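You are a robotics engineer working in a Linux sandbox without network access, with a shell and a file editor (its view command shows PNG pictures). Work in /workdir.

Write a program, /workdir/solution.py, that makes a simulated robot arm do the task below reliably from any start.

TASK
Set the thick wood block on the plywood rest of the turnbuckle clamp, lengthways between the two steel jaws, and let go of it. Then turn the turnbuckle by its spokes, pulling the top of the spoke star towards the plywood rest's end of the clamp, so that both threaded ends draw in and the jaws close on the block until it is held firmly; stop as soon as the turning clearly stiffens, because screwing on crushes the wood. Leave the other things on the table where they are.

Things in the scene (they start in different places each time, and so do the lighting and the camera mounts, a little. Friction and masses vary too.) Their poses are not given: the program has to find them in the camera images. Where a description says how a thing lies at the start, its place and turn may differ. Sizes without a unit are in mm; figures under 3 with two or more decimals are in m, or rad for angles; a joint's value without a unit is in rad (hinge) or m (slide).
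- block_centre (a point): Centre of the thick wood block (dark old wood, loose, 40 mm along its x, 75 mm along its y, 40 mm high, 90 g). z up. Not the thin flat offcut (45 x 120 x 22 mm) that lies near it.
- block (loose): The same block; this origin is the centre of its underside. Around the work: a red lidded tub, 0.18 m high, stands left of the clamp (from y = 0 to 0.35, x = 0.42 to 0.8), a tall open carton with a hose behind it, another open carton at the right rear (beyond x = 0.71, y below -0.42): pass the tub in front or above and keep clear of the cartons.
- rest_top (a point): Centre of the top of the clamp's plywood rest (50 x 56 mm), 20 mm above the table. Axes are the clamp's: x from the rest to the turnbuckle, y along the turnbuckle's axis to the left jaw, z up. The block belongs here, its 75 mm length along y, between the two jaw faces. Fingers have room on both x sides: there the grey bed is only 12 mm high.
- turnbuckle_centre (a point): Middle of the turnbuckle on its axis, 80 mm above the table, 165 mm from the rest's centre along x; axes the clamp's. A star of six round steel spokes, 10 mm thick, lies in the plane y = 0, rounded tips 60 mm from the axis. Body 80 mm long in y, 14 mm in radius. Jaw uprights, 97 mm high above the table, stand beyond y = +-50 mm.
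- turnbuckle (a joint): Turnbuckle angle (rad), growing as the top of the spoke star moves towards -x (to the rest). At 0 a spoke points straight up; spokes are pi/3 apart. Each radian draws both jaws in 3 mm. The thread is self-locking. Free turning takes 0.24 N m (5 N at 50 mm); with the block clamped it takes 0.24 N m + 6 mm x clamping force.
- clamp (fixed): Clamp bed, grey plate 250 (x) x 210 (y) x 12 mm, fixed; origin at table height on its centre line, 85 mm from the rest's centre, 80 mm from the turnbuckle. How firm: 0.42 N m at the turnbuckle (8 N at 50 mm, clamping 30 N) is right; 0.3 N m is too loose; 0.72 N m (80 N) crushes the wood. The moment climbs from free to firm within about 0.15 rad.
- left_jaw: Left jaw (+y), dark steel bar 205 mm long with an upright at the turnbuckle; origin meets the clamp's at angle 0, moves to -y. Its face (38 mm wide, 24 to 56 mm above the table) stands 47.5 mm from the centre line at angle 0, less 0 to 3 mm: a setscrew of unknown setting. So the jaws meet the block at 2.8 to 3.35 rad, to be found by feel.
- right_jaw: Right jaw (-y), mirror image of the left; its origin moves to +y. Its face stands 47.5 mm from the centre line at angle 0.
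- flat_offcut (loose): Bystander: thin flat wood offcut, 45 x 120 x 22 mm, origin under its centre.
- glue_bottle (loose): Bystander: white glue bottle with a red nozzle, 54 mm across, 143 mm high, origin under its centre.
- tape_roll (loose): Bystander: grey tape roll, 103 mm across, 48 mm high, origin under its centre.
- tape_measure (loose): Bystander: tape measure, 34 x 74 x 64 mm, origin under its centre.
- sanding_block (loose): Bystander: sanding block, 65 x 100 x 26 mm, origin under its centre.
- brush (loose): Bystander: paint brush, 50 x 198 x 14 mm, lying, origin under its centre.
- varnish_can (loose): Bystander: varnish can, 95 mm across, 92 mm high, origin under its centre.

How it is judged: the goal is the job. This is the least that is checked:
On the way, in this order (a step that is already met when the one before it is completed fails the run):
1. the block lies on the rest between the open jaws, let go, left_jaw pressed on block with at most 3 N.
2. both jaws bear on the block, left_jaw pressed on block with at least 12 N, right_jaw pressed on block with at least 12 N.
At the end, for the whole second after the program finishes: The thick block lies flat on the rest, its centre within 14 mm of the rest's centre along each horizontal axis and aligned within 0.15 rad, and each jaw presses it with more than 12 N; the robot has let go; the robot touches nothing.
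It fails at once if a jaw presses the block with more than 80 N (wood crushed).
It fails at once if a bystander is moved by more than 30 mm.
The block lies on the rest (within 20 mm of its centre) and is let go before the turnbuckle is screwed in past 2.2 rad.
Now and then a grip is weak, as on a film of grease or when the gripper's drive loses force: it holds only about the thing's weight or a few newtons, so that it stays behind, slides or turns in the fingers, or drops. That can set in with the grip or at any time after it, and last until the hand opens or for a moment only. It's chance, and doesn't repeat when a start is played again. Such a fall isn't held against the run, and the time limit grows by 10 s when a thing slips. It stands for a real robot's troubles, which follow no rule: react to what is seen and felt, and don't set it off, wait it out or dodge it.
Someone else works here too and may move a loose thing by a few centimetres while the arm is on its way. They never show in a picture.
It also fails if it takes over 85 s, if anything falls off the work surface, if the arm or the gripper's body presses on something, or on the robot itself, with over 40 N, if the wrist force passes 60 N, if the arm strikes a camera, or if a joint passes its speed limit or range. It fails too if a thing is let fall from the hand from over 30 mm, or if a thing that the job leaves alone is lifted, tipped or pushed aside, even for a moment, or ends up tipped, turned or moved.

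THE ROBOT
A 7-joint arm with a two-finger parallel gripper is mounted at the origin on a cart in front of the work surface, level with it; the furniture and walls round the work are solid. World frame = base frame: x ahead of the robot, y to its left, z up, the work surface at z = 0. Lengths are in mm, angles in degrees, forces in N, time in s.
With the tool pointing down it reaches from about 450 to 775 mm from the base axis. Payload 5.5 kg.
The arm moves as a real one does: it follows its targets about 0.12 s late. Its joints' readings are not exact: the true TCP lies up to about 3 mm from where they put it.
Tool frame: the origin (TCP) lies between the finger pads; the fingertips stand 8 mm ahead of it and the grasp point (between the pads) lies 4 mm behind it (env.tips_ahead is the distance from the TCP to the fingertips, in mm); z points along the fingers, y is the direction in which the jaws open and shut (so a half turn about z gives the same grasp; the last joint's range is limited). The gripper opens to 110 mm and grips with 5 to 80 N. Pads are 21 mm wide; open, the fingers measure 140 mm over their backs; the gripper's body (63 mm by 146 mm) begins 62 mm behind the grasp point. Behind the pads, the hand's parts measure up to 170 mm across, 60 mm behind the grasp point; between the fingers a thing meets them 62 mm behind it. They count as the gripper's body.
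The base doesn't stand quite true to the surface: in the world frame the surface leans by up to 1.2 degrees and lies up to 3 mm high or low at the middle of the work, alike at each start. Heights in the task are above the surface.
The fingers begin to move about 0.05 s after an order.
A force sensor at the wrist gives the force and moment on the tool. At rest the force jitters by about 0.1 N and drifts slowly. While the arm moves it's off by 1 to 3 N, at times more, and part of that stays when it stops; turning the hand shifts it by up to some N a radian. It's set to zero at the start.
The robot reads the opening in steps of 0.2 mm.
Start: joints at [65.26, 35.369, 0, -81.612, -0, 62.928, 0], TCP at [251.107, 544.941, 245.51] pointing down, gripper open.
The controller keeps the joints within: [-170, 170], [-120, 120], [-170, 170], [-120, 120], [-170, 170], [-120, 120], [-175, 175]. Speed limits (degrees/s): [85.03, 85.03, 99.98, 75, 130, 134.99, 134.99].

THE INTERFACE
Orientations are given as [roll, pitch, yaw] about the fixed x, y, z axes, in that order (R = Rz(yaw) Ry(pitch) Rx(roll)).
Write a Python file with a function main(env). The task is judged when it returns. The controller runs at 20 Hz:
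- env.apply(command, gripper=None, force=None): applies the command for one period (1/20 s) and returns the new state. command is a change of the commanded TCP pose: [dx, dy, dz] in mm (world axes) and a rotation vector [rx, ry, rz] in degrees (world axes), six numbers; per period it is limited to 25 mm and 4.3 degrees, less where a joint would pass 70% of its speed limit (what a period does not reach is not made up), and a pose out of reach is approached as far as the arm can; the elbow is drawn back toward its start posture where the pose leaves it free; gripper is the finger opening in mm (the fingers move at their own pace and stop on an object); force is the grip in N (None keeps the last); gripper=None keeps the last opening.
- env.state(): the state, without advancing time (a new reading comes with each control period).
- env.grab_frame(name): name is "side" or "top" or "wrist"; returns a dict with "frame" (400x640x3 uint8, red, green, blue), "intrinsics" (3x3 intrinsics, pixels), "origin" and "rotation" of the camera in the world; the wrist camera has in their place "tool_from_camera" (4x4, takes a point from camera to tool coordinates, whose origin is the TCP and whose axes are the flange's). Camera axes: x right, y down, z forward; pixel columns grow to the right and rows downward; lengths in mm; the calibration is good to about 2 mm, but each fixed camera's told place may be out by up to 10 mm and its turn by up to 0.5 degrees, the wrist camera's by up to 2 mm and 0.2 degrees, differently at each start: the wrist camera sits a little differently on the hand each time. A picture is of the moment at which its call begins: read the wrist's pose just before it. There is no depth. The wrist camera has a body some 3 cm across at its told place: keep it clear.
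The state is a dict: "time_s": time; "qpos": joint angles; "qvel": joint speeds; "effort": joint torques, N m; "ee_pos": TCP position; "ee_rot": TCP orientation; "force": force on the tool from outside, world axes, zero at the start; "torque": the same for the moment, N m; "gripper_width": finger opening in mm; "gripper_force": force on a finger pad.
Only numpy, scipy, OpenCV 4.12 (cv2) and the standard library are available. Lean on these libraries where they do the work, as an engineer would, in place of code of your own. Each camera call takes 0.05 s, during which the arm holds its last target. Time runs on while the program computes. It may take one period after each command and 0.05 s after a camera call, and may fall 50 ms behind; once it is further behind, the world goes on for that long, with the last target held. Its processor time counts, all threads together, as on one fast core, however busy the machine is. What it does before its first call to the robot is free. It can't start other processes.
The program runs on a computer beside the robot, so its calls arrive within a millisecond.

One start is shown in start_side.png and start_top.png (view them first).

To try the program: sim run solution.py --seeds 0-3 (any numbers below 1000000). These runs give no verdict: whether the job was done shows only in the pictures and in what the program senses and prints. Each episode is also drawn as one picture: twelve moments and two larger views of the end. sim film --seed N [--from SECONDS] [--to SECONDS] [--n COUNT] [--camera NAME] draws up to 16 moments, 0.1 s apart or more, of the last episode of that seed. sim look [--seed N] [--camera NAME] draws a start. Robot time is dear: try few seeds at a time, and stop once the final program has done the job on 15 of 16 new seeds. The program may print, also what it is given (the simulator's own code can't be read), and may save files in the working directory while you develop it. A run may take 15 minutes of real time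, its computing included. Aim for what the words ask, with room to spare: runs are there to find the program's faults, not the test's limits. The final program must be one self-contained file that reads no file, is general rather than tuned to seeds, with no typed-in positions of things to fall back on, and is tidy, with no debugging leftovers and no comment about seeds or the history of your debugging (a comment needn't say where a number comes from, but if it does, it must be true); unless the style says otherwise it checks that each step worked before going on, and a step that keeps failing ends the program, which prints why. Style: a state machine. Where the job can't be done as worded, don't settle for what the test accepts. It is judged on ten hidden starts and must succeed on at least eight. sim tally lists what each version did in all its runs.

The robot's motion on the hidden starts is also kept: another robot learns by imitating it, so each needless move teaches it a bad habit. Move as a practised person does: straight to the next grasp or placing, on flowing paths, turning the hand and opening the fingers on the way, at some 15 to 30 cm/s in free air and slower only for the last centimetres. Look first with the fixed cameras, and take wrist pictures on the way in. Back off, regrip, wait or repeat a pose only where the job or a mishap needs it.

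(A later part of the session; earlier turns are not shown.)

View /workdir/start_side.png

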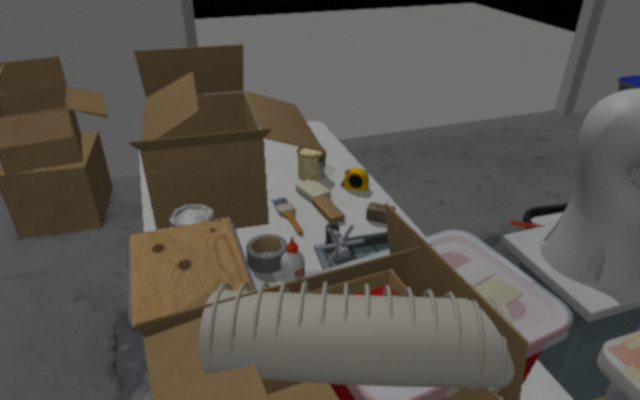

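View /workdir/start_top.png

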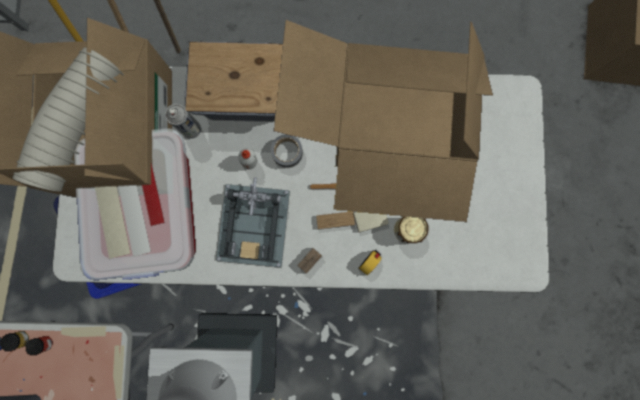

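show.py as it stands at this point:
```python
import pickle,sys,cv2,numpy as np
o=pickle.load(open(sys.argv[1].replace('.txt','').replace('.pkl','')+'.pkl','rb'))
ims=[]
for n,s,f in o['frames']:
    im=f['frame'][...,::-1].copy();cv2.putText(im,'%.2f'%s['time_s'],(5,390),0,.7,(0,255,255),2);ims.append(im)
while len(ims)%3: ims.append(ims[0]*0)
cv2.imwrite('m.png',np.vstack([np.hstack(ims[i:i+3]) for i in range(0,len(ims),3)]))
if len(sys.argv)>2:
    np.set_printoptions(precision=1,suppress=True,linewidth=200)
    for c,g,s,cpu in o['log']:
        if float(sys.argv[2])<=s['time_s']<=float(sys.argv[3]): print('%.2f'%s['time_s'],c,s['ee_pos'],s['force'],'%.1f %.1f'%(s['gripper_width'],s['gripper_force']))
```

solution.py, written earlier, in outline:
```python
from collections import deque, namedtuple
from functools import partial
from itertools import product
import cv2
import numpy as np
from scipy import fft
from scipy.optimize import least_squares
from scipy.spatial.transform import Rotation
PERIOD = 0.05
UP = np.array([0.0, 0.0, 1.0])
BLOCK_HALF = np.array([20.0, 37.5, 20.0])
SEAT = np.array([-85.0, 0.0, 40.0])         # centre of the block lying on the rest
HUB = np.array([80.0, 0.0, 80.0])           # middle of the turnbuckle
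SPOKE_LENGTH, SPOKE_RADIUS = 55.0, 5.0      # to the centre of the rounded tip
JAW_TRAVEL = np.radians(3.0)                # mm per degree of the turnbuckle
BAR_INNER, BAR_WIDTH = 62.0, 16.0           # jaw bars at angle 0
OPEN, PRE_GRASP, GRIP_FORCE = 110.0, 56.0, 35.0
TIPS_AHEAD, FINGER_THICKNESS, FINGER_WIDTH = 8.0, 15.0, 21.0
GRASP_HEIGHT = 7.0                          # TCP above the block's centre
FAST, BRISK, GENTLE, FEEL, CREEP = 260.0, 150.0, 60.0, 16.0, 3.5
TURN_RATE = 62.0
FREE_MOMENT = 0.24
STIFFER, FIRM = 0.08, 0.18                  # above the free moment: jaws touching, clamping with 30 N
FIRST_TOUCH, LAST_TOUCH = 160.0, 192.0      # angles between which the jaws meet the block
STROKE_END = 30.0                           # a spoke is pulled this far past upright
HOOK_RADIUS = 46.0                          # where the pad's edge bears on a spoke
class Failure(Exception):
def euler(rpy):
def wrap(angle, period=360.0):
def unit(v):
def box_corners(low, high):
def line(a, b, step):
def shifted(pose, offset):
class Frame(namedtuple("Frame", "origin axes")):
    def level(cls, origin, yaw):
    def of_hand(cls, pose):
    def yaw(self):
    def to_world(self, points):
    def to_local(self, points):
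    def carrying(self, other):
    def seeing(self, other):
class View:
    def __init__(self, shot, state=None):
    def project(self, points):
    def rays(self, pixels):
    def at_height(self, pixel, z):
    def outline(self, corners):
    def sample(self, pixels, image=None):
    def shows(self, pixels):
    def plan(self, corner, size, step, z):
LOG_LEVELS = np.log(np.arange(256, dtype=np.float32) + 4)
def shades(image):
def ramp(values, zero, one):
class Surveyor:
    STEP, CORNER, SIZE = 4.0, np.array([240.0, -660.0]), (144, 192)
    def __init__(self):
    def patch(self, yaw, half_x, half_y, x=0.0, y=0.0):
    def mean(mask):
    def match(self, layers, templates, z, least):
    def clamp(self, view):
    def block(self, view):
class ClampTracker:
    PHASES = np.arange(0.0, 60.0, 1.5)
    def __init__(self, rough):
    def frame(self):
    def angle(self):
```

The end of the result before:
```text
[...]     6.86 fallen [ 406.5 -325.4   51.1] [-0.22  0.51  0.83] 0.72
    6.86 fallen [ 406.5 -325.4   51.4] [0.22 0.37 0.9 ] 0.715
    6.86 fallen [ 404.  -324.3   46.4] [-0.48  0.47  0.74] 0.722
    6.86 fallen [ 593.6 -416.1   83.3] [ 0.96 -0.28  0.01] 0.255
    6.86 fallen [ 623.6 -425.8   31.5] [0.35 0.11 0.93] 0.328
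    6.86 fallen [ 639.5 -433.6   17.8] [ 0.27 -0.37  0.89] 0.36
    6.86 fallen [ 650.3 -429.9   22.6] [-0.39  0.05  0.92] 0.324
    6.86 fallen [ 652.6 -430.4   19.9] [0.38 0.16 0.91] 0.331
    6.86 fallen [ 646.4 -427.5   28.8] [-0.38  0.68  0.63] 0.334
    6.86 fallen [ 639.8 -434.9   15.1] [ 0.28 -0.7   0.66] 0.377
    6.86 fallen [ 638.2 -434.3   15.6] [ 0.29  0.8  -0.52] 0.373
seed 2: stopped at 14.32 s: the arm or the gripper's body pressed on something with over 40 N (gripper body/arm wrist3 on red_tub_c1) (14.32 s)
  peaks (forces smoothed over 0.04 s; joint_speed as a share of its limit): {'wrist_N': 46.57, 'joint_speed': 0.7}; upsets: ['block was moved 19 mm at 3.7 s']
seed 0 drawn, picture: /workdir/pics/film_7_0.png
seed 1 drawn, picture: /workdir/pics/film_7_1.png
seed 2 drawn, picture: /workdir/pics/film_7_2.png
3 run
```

```bash
cd /workdir; ls d; grep -E ' (M|H|lost) ' d/r_9220962604.txt | tail -75; python3 show.py d/r_9220962604 7.9 8.6;  python3 show.py d/r_9220945048
```

View /workdir/m.png

View /workdir/pics/film_7_2.png

```text
p0_18902937.pkl
p0_18903201.pkl
p1_219541963.pkl
r_9220520390.pkl
r_9220520390.txt
r_9220945048.pkl
r_9220945048.txt
r_9220962604.pkl
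r_9220962604.txt
11.20 M 21.6 81.6 0.298 free 0.240 [ 2.1 -0.2  6.6] 6.03
11.25 M 24.4 84.4 0.291 free 0.240 [ 2.2 -0.5  6.1] 5.76
11.30 M 26.6 86.6 0.285 free 0.240 [ 1.9 -1.   5.5] 5.53
12.60 M -30.0 90.0 0.204 free 0.291 [6.4 0.4 3.2] 7.11
12.65 M -27.4 92.6 0.284 free 0.291 [8.7 0.2 4.3] 9.04
12.70 M -24.6 95.4 0.239 free 0.291 [ 7.4 -0.4  4.9] 8.02
12.75 M -21.7 98.3 0.232 free 0.291 [ 6.2 -0.4  5. ] 7.47
12.80 M -18.7 101.3 0.247 free 0.291 [5.7 0.1 3.7] 6.76
12.85 M -15.6 104.4 0.246 free 0.291 [ 4.9 -0.4  2.8] 6.04
12.90 M -12.5 107.5 0.254 free 0.291 [ 4.5 -0.3  1.2] 5.41
12.95 M -9.4 110.6 0.250 free 0.291 [ 4.1 -0.9  0.2] 4.91
13.00 M -6.3 113.7 0.258 free 0.291 [ 4.1 -1.  -1.5] 4.59
13.05 M -3.2 116.8 0.257 free 0.291 [ 3.8 -1.1 -3.2] 4.49
13.10 M -0.1 119.9 0.246 free 0.291 [ 3.9 -0.7 -5.7] 4.83
13.15 M 3.6 123.6 0.246 free 0.291 [ 5.3 -1.2 -4.7] 5.33
13.20 M 7.2 127.2 0.250 free 0.291 [ 5.  -1.  -3.6] 5.4
13.25 M 10.8 130.8 0.257 free 0.291 [ 5.2 -1.1 -2.8] 5.49
13.30 M 14.4 134.4 0.266 free 0.291 [ 5.7 -1.3 -1.8] 5.61
13.35 M 17.9 137.9 0.273 free 0.291 [ 5.1 -1.1  0.8] 5.65
13.40 M 21.3 141.3 0.275 free 0.291 [ 4.  -1.1  1.9] 5.57
13.45 M 24.1 144.1 0.276 free 0.291 [ 3.  -0.8  3.4] 5.48
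13.50 M 26.4 146.4 0.276 free 0.291 [ 2.7 -1.1  3.3] 5.37
15.05 M -32.1 147.9 0.083 free 0.270 [ 0.3 -0.3 -0.2] 1.7
15.10 M -31.5 148.5 0.231 free 0.270 [ 4.   0.2 -0.1] 4.91
15.15 M -30.7 149.3 0.263 free 0.270 [ 4.6 -0.1  0.6] 6.0
15.20 M -30.0 150.0 0.245 free 0.270 [ 5.3 -0.4  1.5] 6.2
15.25 M -29.3 150.7 0.241 free 0.270 [5.4 0.1 1.7] 6.21
15.30 M -28.5 151.5 0.251 free 0.270 [ 5.3 -0.2  1.3] 6.09
15.35 M -27.7 152.3 0.249 free 0.270 [ 5.2 -0.4  1.2] 5.91
15.40 M -26.9 153.1 0.243 free 0.270 [ 4.8 -0.3  1.1] 5.71
15.45 M -26.1 153.9 0.242 free 0.270 [4.8 0.1 1. ] 5.52
15.50 M -25.3 154.7 0.245 free 0.270 [ 4.6 -0.5  0.6] 5.34
15.55 M -24.5 155.5 0.255 free 0.270 [ 4.3 -0.7  0. ] 5.15
15.60 M -23.7 156.3 0.242 free 0.270 [ 4.4 -0.7  0.2] 4.96
15.65 M -22.9 157.1 0.251 free 0.270 [ 4.5 -0.6 -0.4] 4.78
15.70 M -22.1 157.9 0.244 free 0.270 [ 3.9 -0.2 -0.4] 4.61
15.75 M -21.3 158.7 0.251 free 0.270 [ 4.1 -0.3 -1. ] 4.45
15.80 M -20.5 159.5 0.249 free 0.270 [ 3.4 -0.1 -1.3] 4.28
15.85 M -19.7 160.3 0.245 free 0.270 [ 3.2 -0.2 -1.4] 4.12
15.90 M -18.9 161.1 0.251 free 0.270 [ 3.2 -0.3 -2. ] 3.98
15.95 M -18.0 162.0 0.248 free 0.270 [ 3.  -0.1 -2.2] 3.84
16.00 M -17.2 162.8 0.243 free 0.270 [ 2.9 -0.3 -2.4] 3.7
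16.05 M -16.4 163.6 0.248 free 0.270 [ 2.7 -0.7 -3. ] 3.58
16.10 M -15.6 164.4 0.245 free 0.270 [ 3.  -0.3 -3.2] 3.46
16.15 M -14.8 165.2 0.252 free 0.270 [ 2.6 -0.6 -4. ] 3.35
16.20 M -14.0 166.0 0.250 free 0.270 [ 2.5 -0.7 -4. ] 3.35
16.25 M -13.2 166.8 0.250 free 0.270 [ 2.8 -0.6 -3.7] 3.47
16.30 M -12.4 167.6 0.251 free 0.270 [ 2.8 -0.7 -3.9] 3.47
16.35 M -11.6 168.4 0.245 free 0.270 [ 2.6 -0.6 -3.7] 3.49
16.40 M -10.8 169.2 0.249 free 0.270 [ 2.3 -0.8 -3.8] 3.54
16.45 M -10.0 170.0 0.251 free 0.270 [ 2.5 -0.6 -4. ] 3.58
16.50 M -9.2 170.8 0.252 free 0.270 [ 2.9 -0.2 -4.1] 3.62
16.55 M -8.4 171.6 0.250 free 0.270 [ 2.6 -0.1 -4. ] 3.66
16.60 M -7.6 172.4 0.248 free 0.270 [ 2.8 -0.5 -3.9] 3.7
16.65 M -6.8 173.2 0.250 free 0.270 [ 2.8 -0.3 -4. ] 3.74
16.70 M -6.0 174.0 0.252 free 0.270 [ 2.7 -0.2 -4.3] 3.79
16.75 M -5.2 174.8 0.251 free 0.270 [ 2.7 -0.1 -4.2] 3.84
16.80 M -4.4 175.6 0.251 free 0.270 [ 3.2 -0.2 -4.1] 3.9
16.85 M -3.6 176.4 0.247 free 0.270 [ 3.1 -0.2 -4.2] 3.96
16.90 M -2.8 177.2 0.240 free 0.270 [ 3.6 -0.1 -4.3] 4.03
16.95 M -2.0 178.0 0.235 free 0.270 [ 3.5 -0.7 -4.5] 4.13
17.00 M -1.2 178.8 0.232 free 0.270 [ 3.5 -0.6 -4.6] 4.29
17.05 M -0.4 179.6 0.256 free 0.270 [ 4.3 -0.6 -5.1] 4.95
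17.10 M 0.5 180.5 0.304 free 0.270 [ 5.6 -0.2 -6.2] 6.16
17.15 M 1.4 181.4 0.348 free 0.270 [ 6.4 -0.6 -7.5] 7.38
17.20 M 2.3 182.3 0.395 free 0.270 [ 8.3 -0.8 -8.7] 8.57
17.25 M 3.1 183.1 0.418 free 0.270 [ 7.3 -0.6 -8.9] 9.08
17.30 M 3.0 183.0 0.223 free 0.270 [ 4.  -0.6 -5.6] 4.84
17.35 M 2.8 182.8 0.029 free 0.270 [ 0.  -0.1 -0.9] 0.62
17.55 M 2.8 182.8 0.053 free 0.270 [ 0.5  0.  -1.1] 1.14
17.60 M 2.9 182.9 0.127 free 0.270 [ 2.  -0.4 -2.3] 2.76
17.65 M 3.0 183.0 0.205 free 0.270 [ 3.7 -0.4 -3.7] 4.45
17.70 M 3.1 183.1 0.286 free 0.270 [ 5.5 -0.5 -4.9] 6.22
17.75 M 3.2 183.2 0.372 free 0.270 [ 7.4 -0.7 -6.6] 8.08
17.80 M 3.3 183.3 0.460 free 0.270 [ 9.4 -0.6 -8. ] 9.98
7.90 [ 0.   0.  -1.6  0.   0.   0. ] [ 476.2 -182.    57.3] [-1.   0.6 -0.6] 39.9 35.0
7.95 [ 0.   0.  -1.2  0.   0.   0. ] [ 476.2 -182.    55.2] [-1.   0.3 -0.7] 39.9 35.0
8.00 [ 0.   0.  -0.8  0.   0.   0. ] [ 476.2 -182.    53.5] [-1.2  0.1 -0.7] 39.9 35.0
8.05 [ 0.   0.  -0.8  0.   0.   0. ] [ 476.2 -182.    52.2] [-0.9  0.5 -0.8] 39.9 35.0
8.10 [ 0.   0.  -0.8  0.   0.   0. ] [ 476.2 -182.    51.2] [-0.6  0.5 -0.1] 39.9 35.0
8.15 [ 0.   0.  -0.8  0.   0.   0. ] [ 476.2 -182.    50.4] [-1.1  0.2 -0.2] 39.9 35.0
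8.20 [ 0.   0.  -0.8  0.   0.   0. ] [ 476.2 -182.1   49.5] [-1.   0.2 -0.2] 39.9 35.0
8.25 [ 0.   0.  -0.8  0.   0.   0. ] [ 476.2 -182.1   48.7] [-0.9 -0.2 -0.1] 39.9 35.0
8.30 [ 0.   0.  -0.8  0.   0.   0. ] [ 476.2 -182.    47.9] [-2.   2.8 24. ] 39.9 35.0
8.35 [-0.   0.   1.7  0.   0.   0. ] [ 476.3 -182.    47.8] [-12.5   0.1  55.2] 39.9 35.1
8.40 [0. 0. 0. 0. 0. 0.] [ 476.3 -182.1   47.5] [-1.9  0.3  0.4] 48.9 0.0
8.45 [0. 0. 0. 0. 0. 0.] [ 476.3 -182.1   47.7] [-1.1  0.3  1.4] 65.8 0.0
8.50 [0. 0. 0. 0. 0. 0.] [ 476.3 -182.    47.8] [-0.8  0.3  1. ] 85.4 0.0
8.55 [0. 0. 2. 0. 0. 0.] [ 476.2 -182.    47.9] [-1.1  0.1  0.1] 101.2 0.0
8.60 [0. 0. 4. 0. 0. 0.] [ 476.2 -182.    48.7] [-0.9 -0.1 -0.6] 107.0 0.0
```

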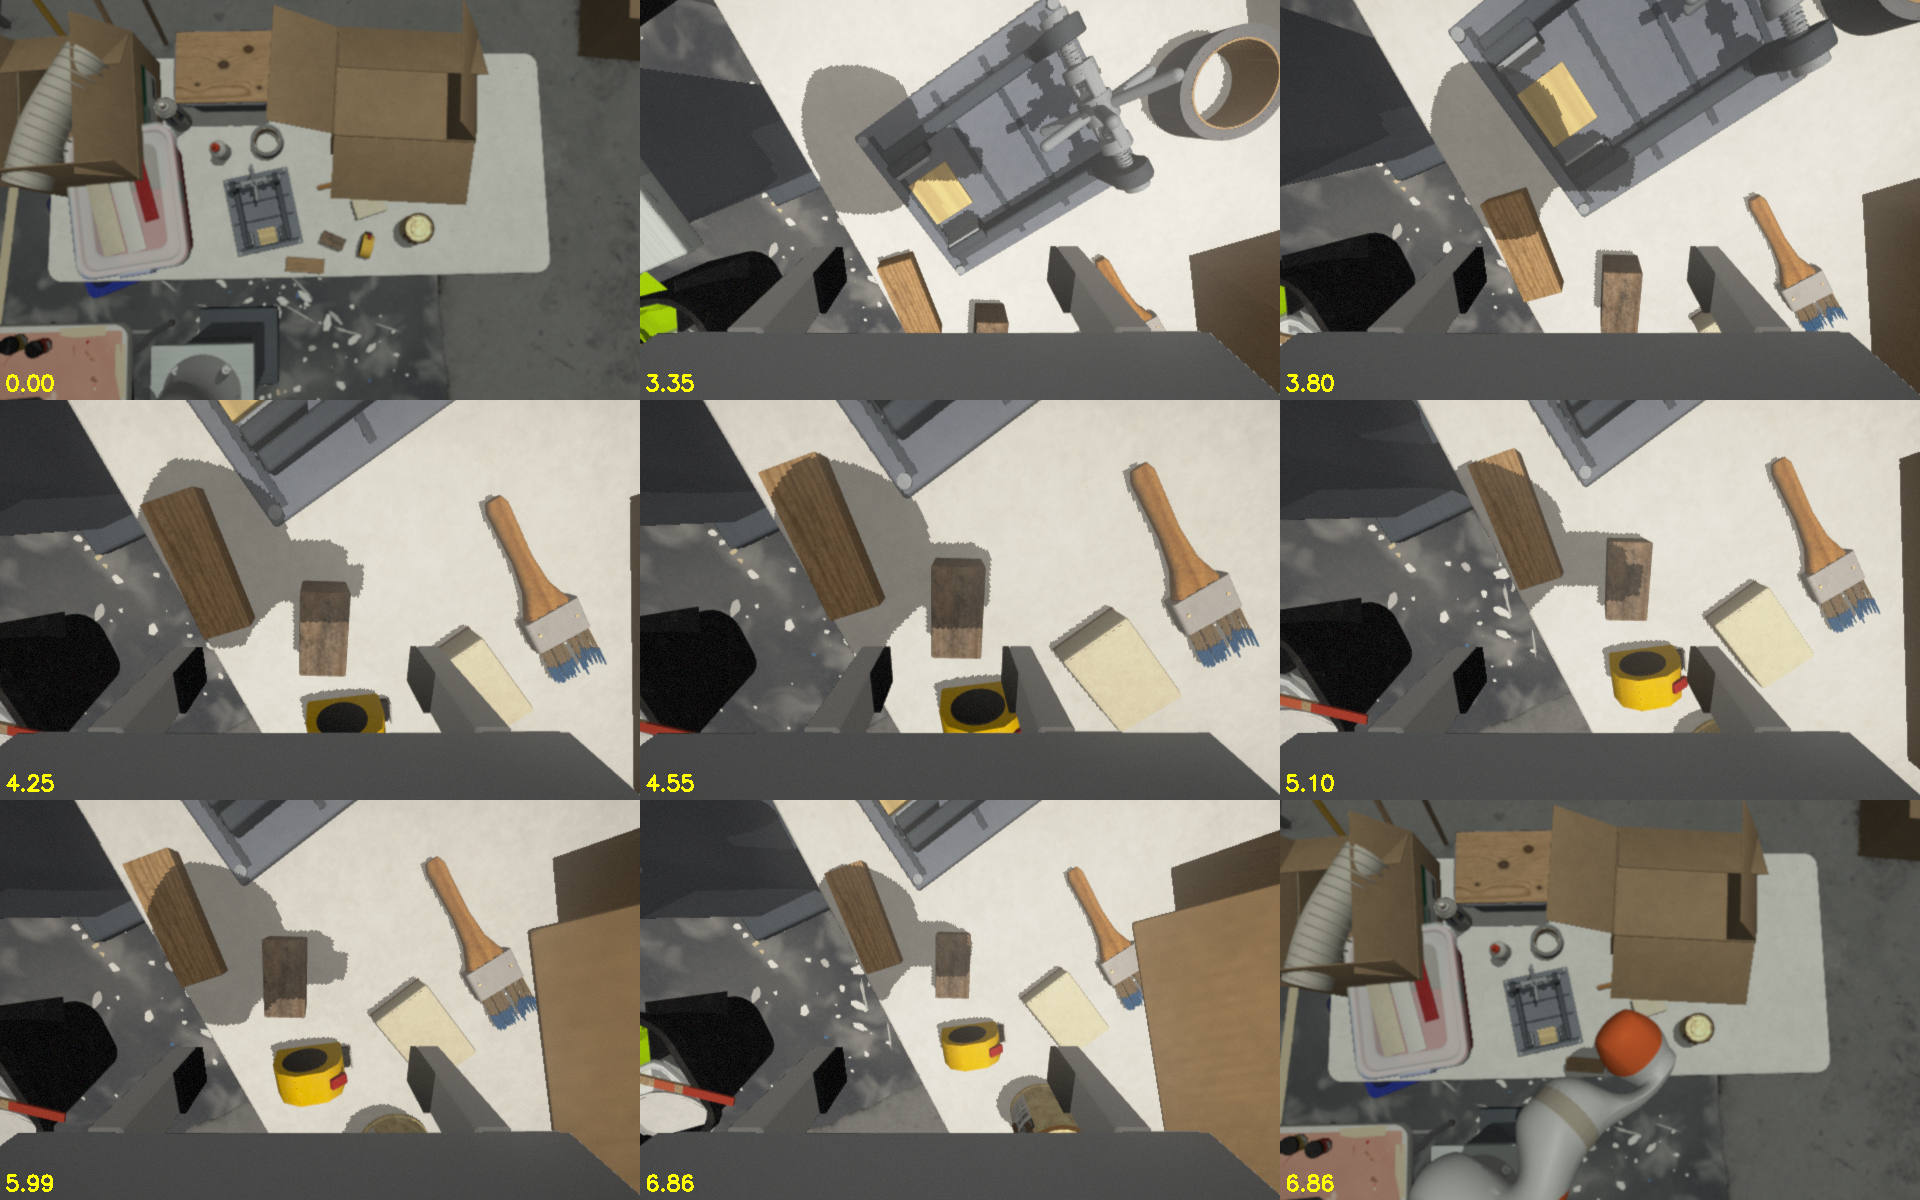

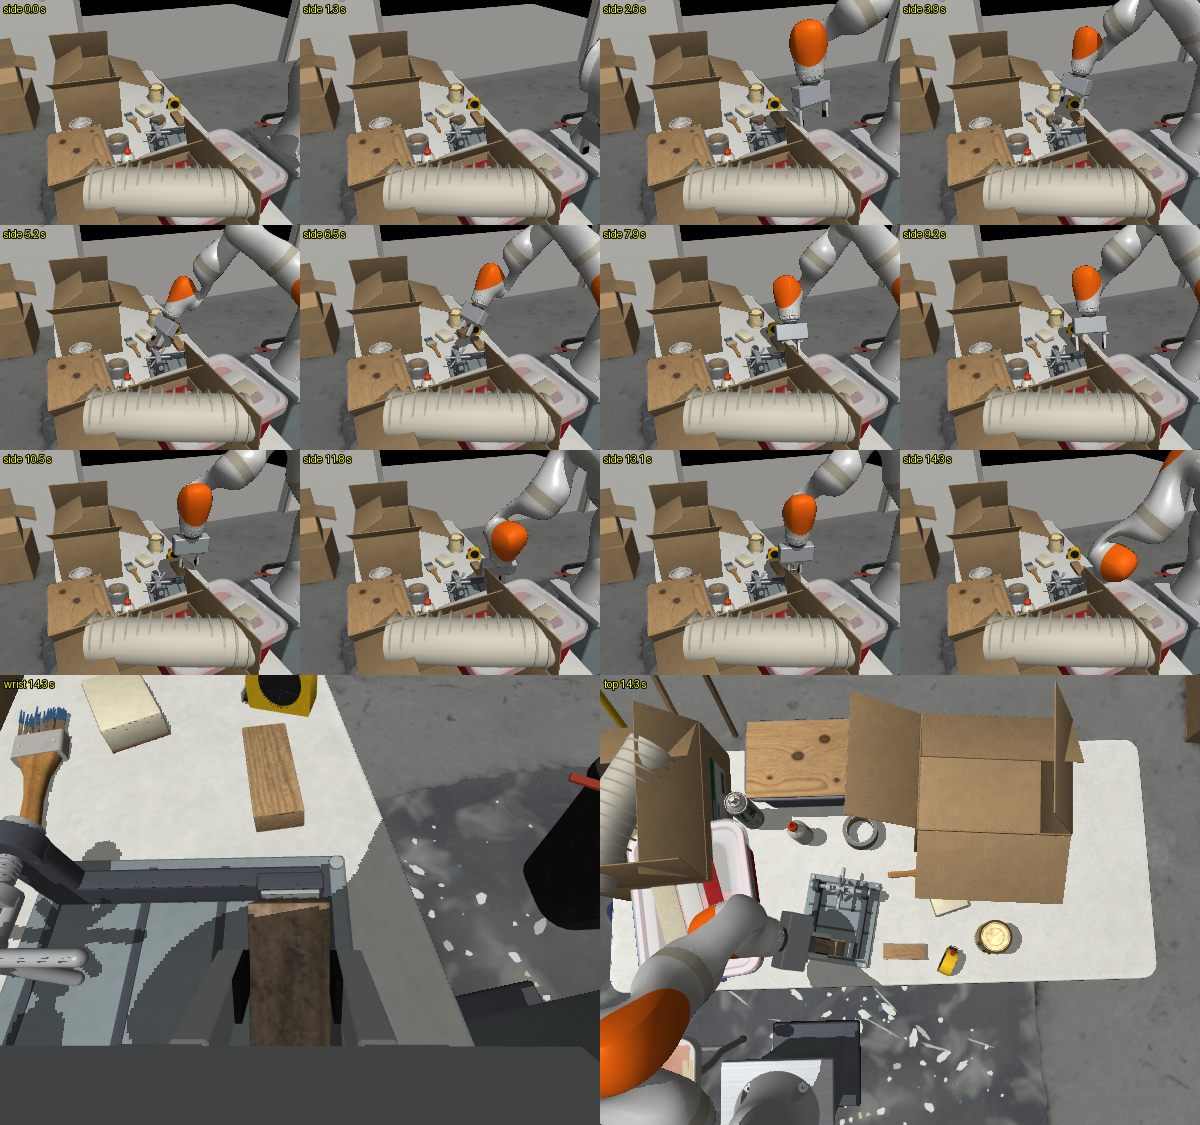

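```bash
cd /workdir; cat > t10.py <<'E'
from solution import *
import pickle,glob
np.set_printoptions(precision=2,suppress=True,linewidth=200)
L=lambda n:[View(f,s) for k,s,f in pickle.load(open(f'd/r_{n}.pkl','rb'))['frames'] if k=='wrist']
A,B=L(9220945048),L(9220962604)
def tri(obs):
    O=np.array([v.camera.origin for v,p in obs]);r=unit(np.array([v.rays(np.array(p,float)) for v,p in obs]));A=np.eye(3)-r[:,:,None]*r[:,None]
    c=np.linalg.solve(A.sum(0),np.einsum('nij,nj->i',A,O));return c,np.einsum('nij,nj->ni',A,c-O).round(1).tolist()
c=tri([(A[5],(529,130)),(A[6],(493,125))]);print(c,A[6].at_height((520,330),c[0][2]),A[5].at_height((549,330),c[0][2]),A[6].at_height((639,82),235))
p=pickle.load(open(sorted(glob.glob('d/p1*'))[0],'rb'));s,f=p['w'][13]
rows=[]
for v in (A[1],A[3],B[3],B[4],B[5],View(f,s)):
    l,r,w=shades(cv2.blur(v.image,(3,3)))
    g=lambda x,a,b:cv2.applyColorMap((ramp(x,a,b)*255).astype(np.uint8),cv2.COLORMAP_JET)
    rows.append(np.hstack([i[:340,180:640] for i in(v.image[...,::-1],g(r,-.05,.3),g(w,-.1,.8),g(l,-1.2,0))]))
cv2.imwrite('m.png',np.vstack(rows))
E
python3 t10.py
```

View /workdir/m.png

```text
(array([ 589.27, -406.79,  194.57]), [[-0.4, -0.7, -0.0], [0.4, 0.7, 0.0]]) [ 573.81 -562.61  194.57] [ 580.86 -501.42  194.57] [ 630.31 -403.48  235.  ]
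```

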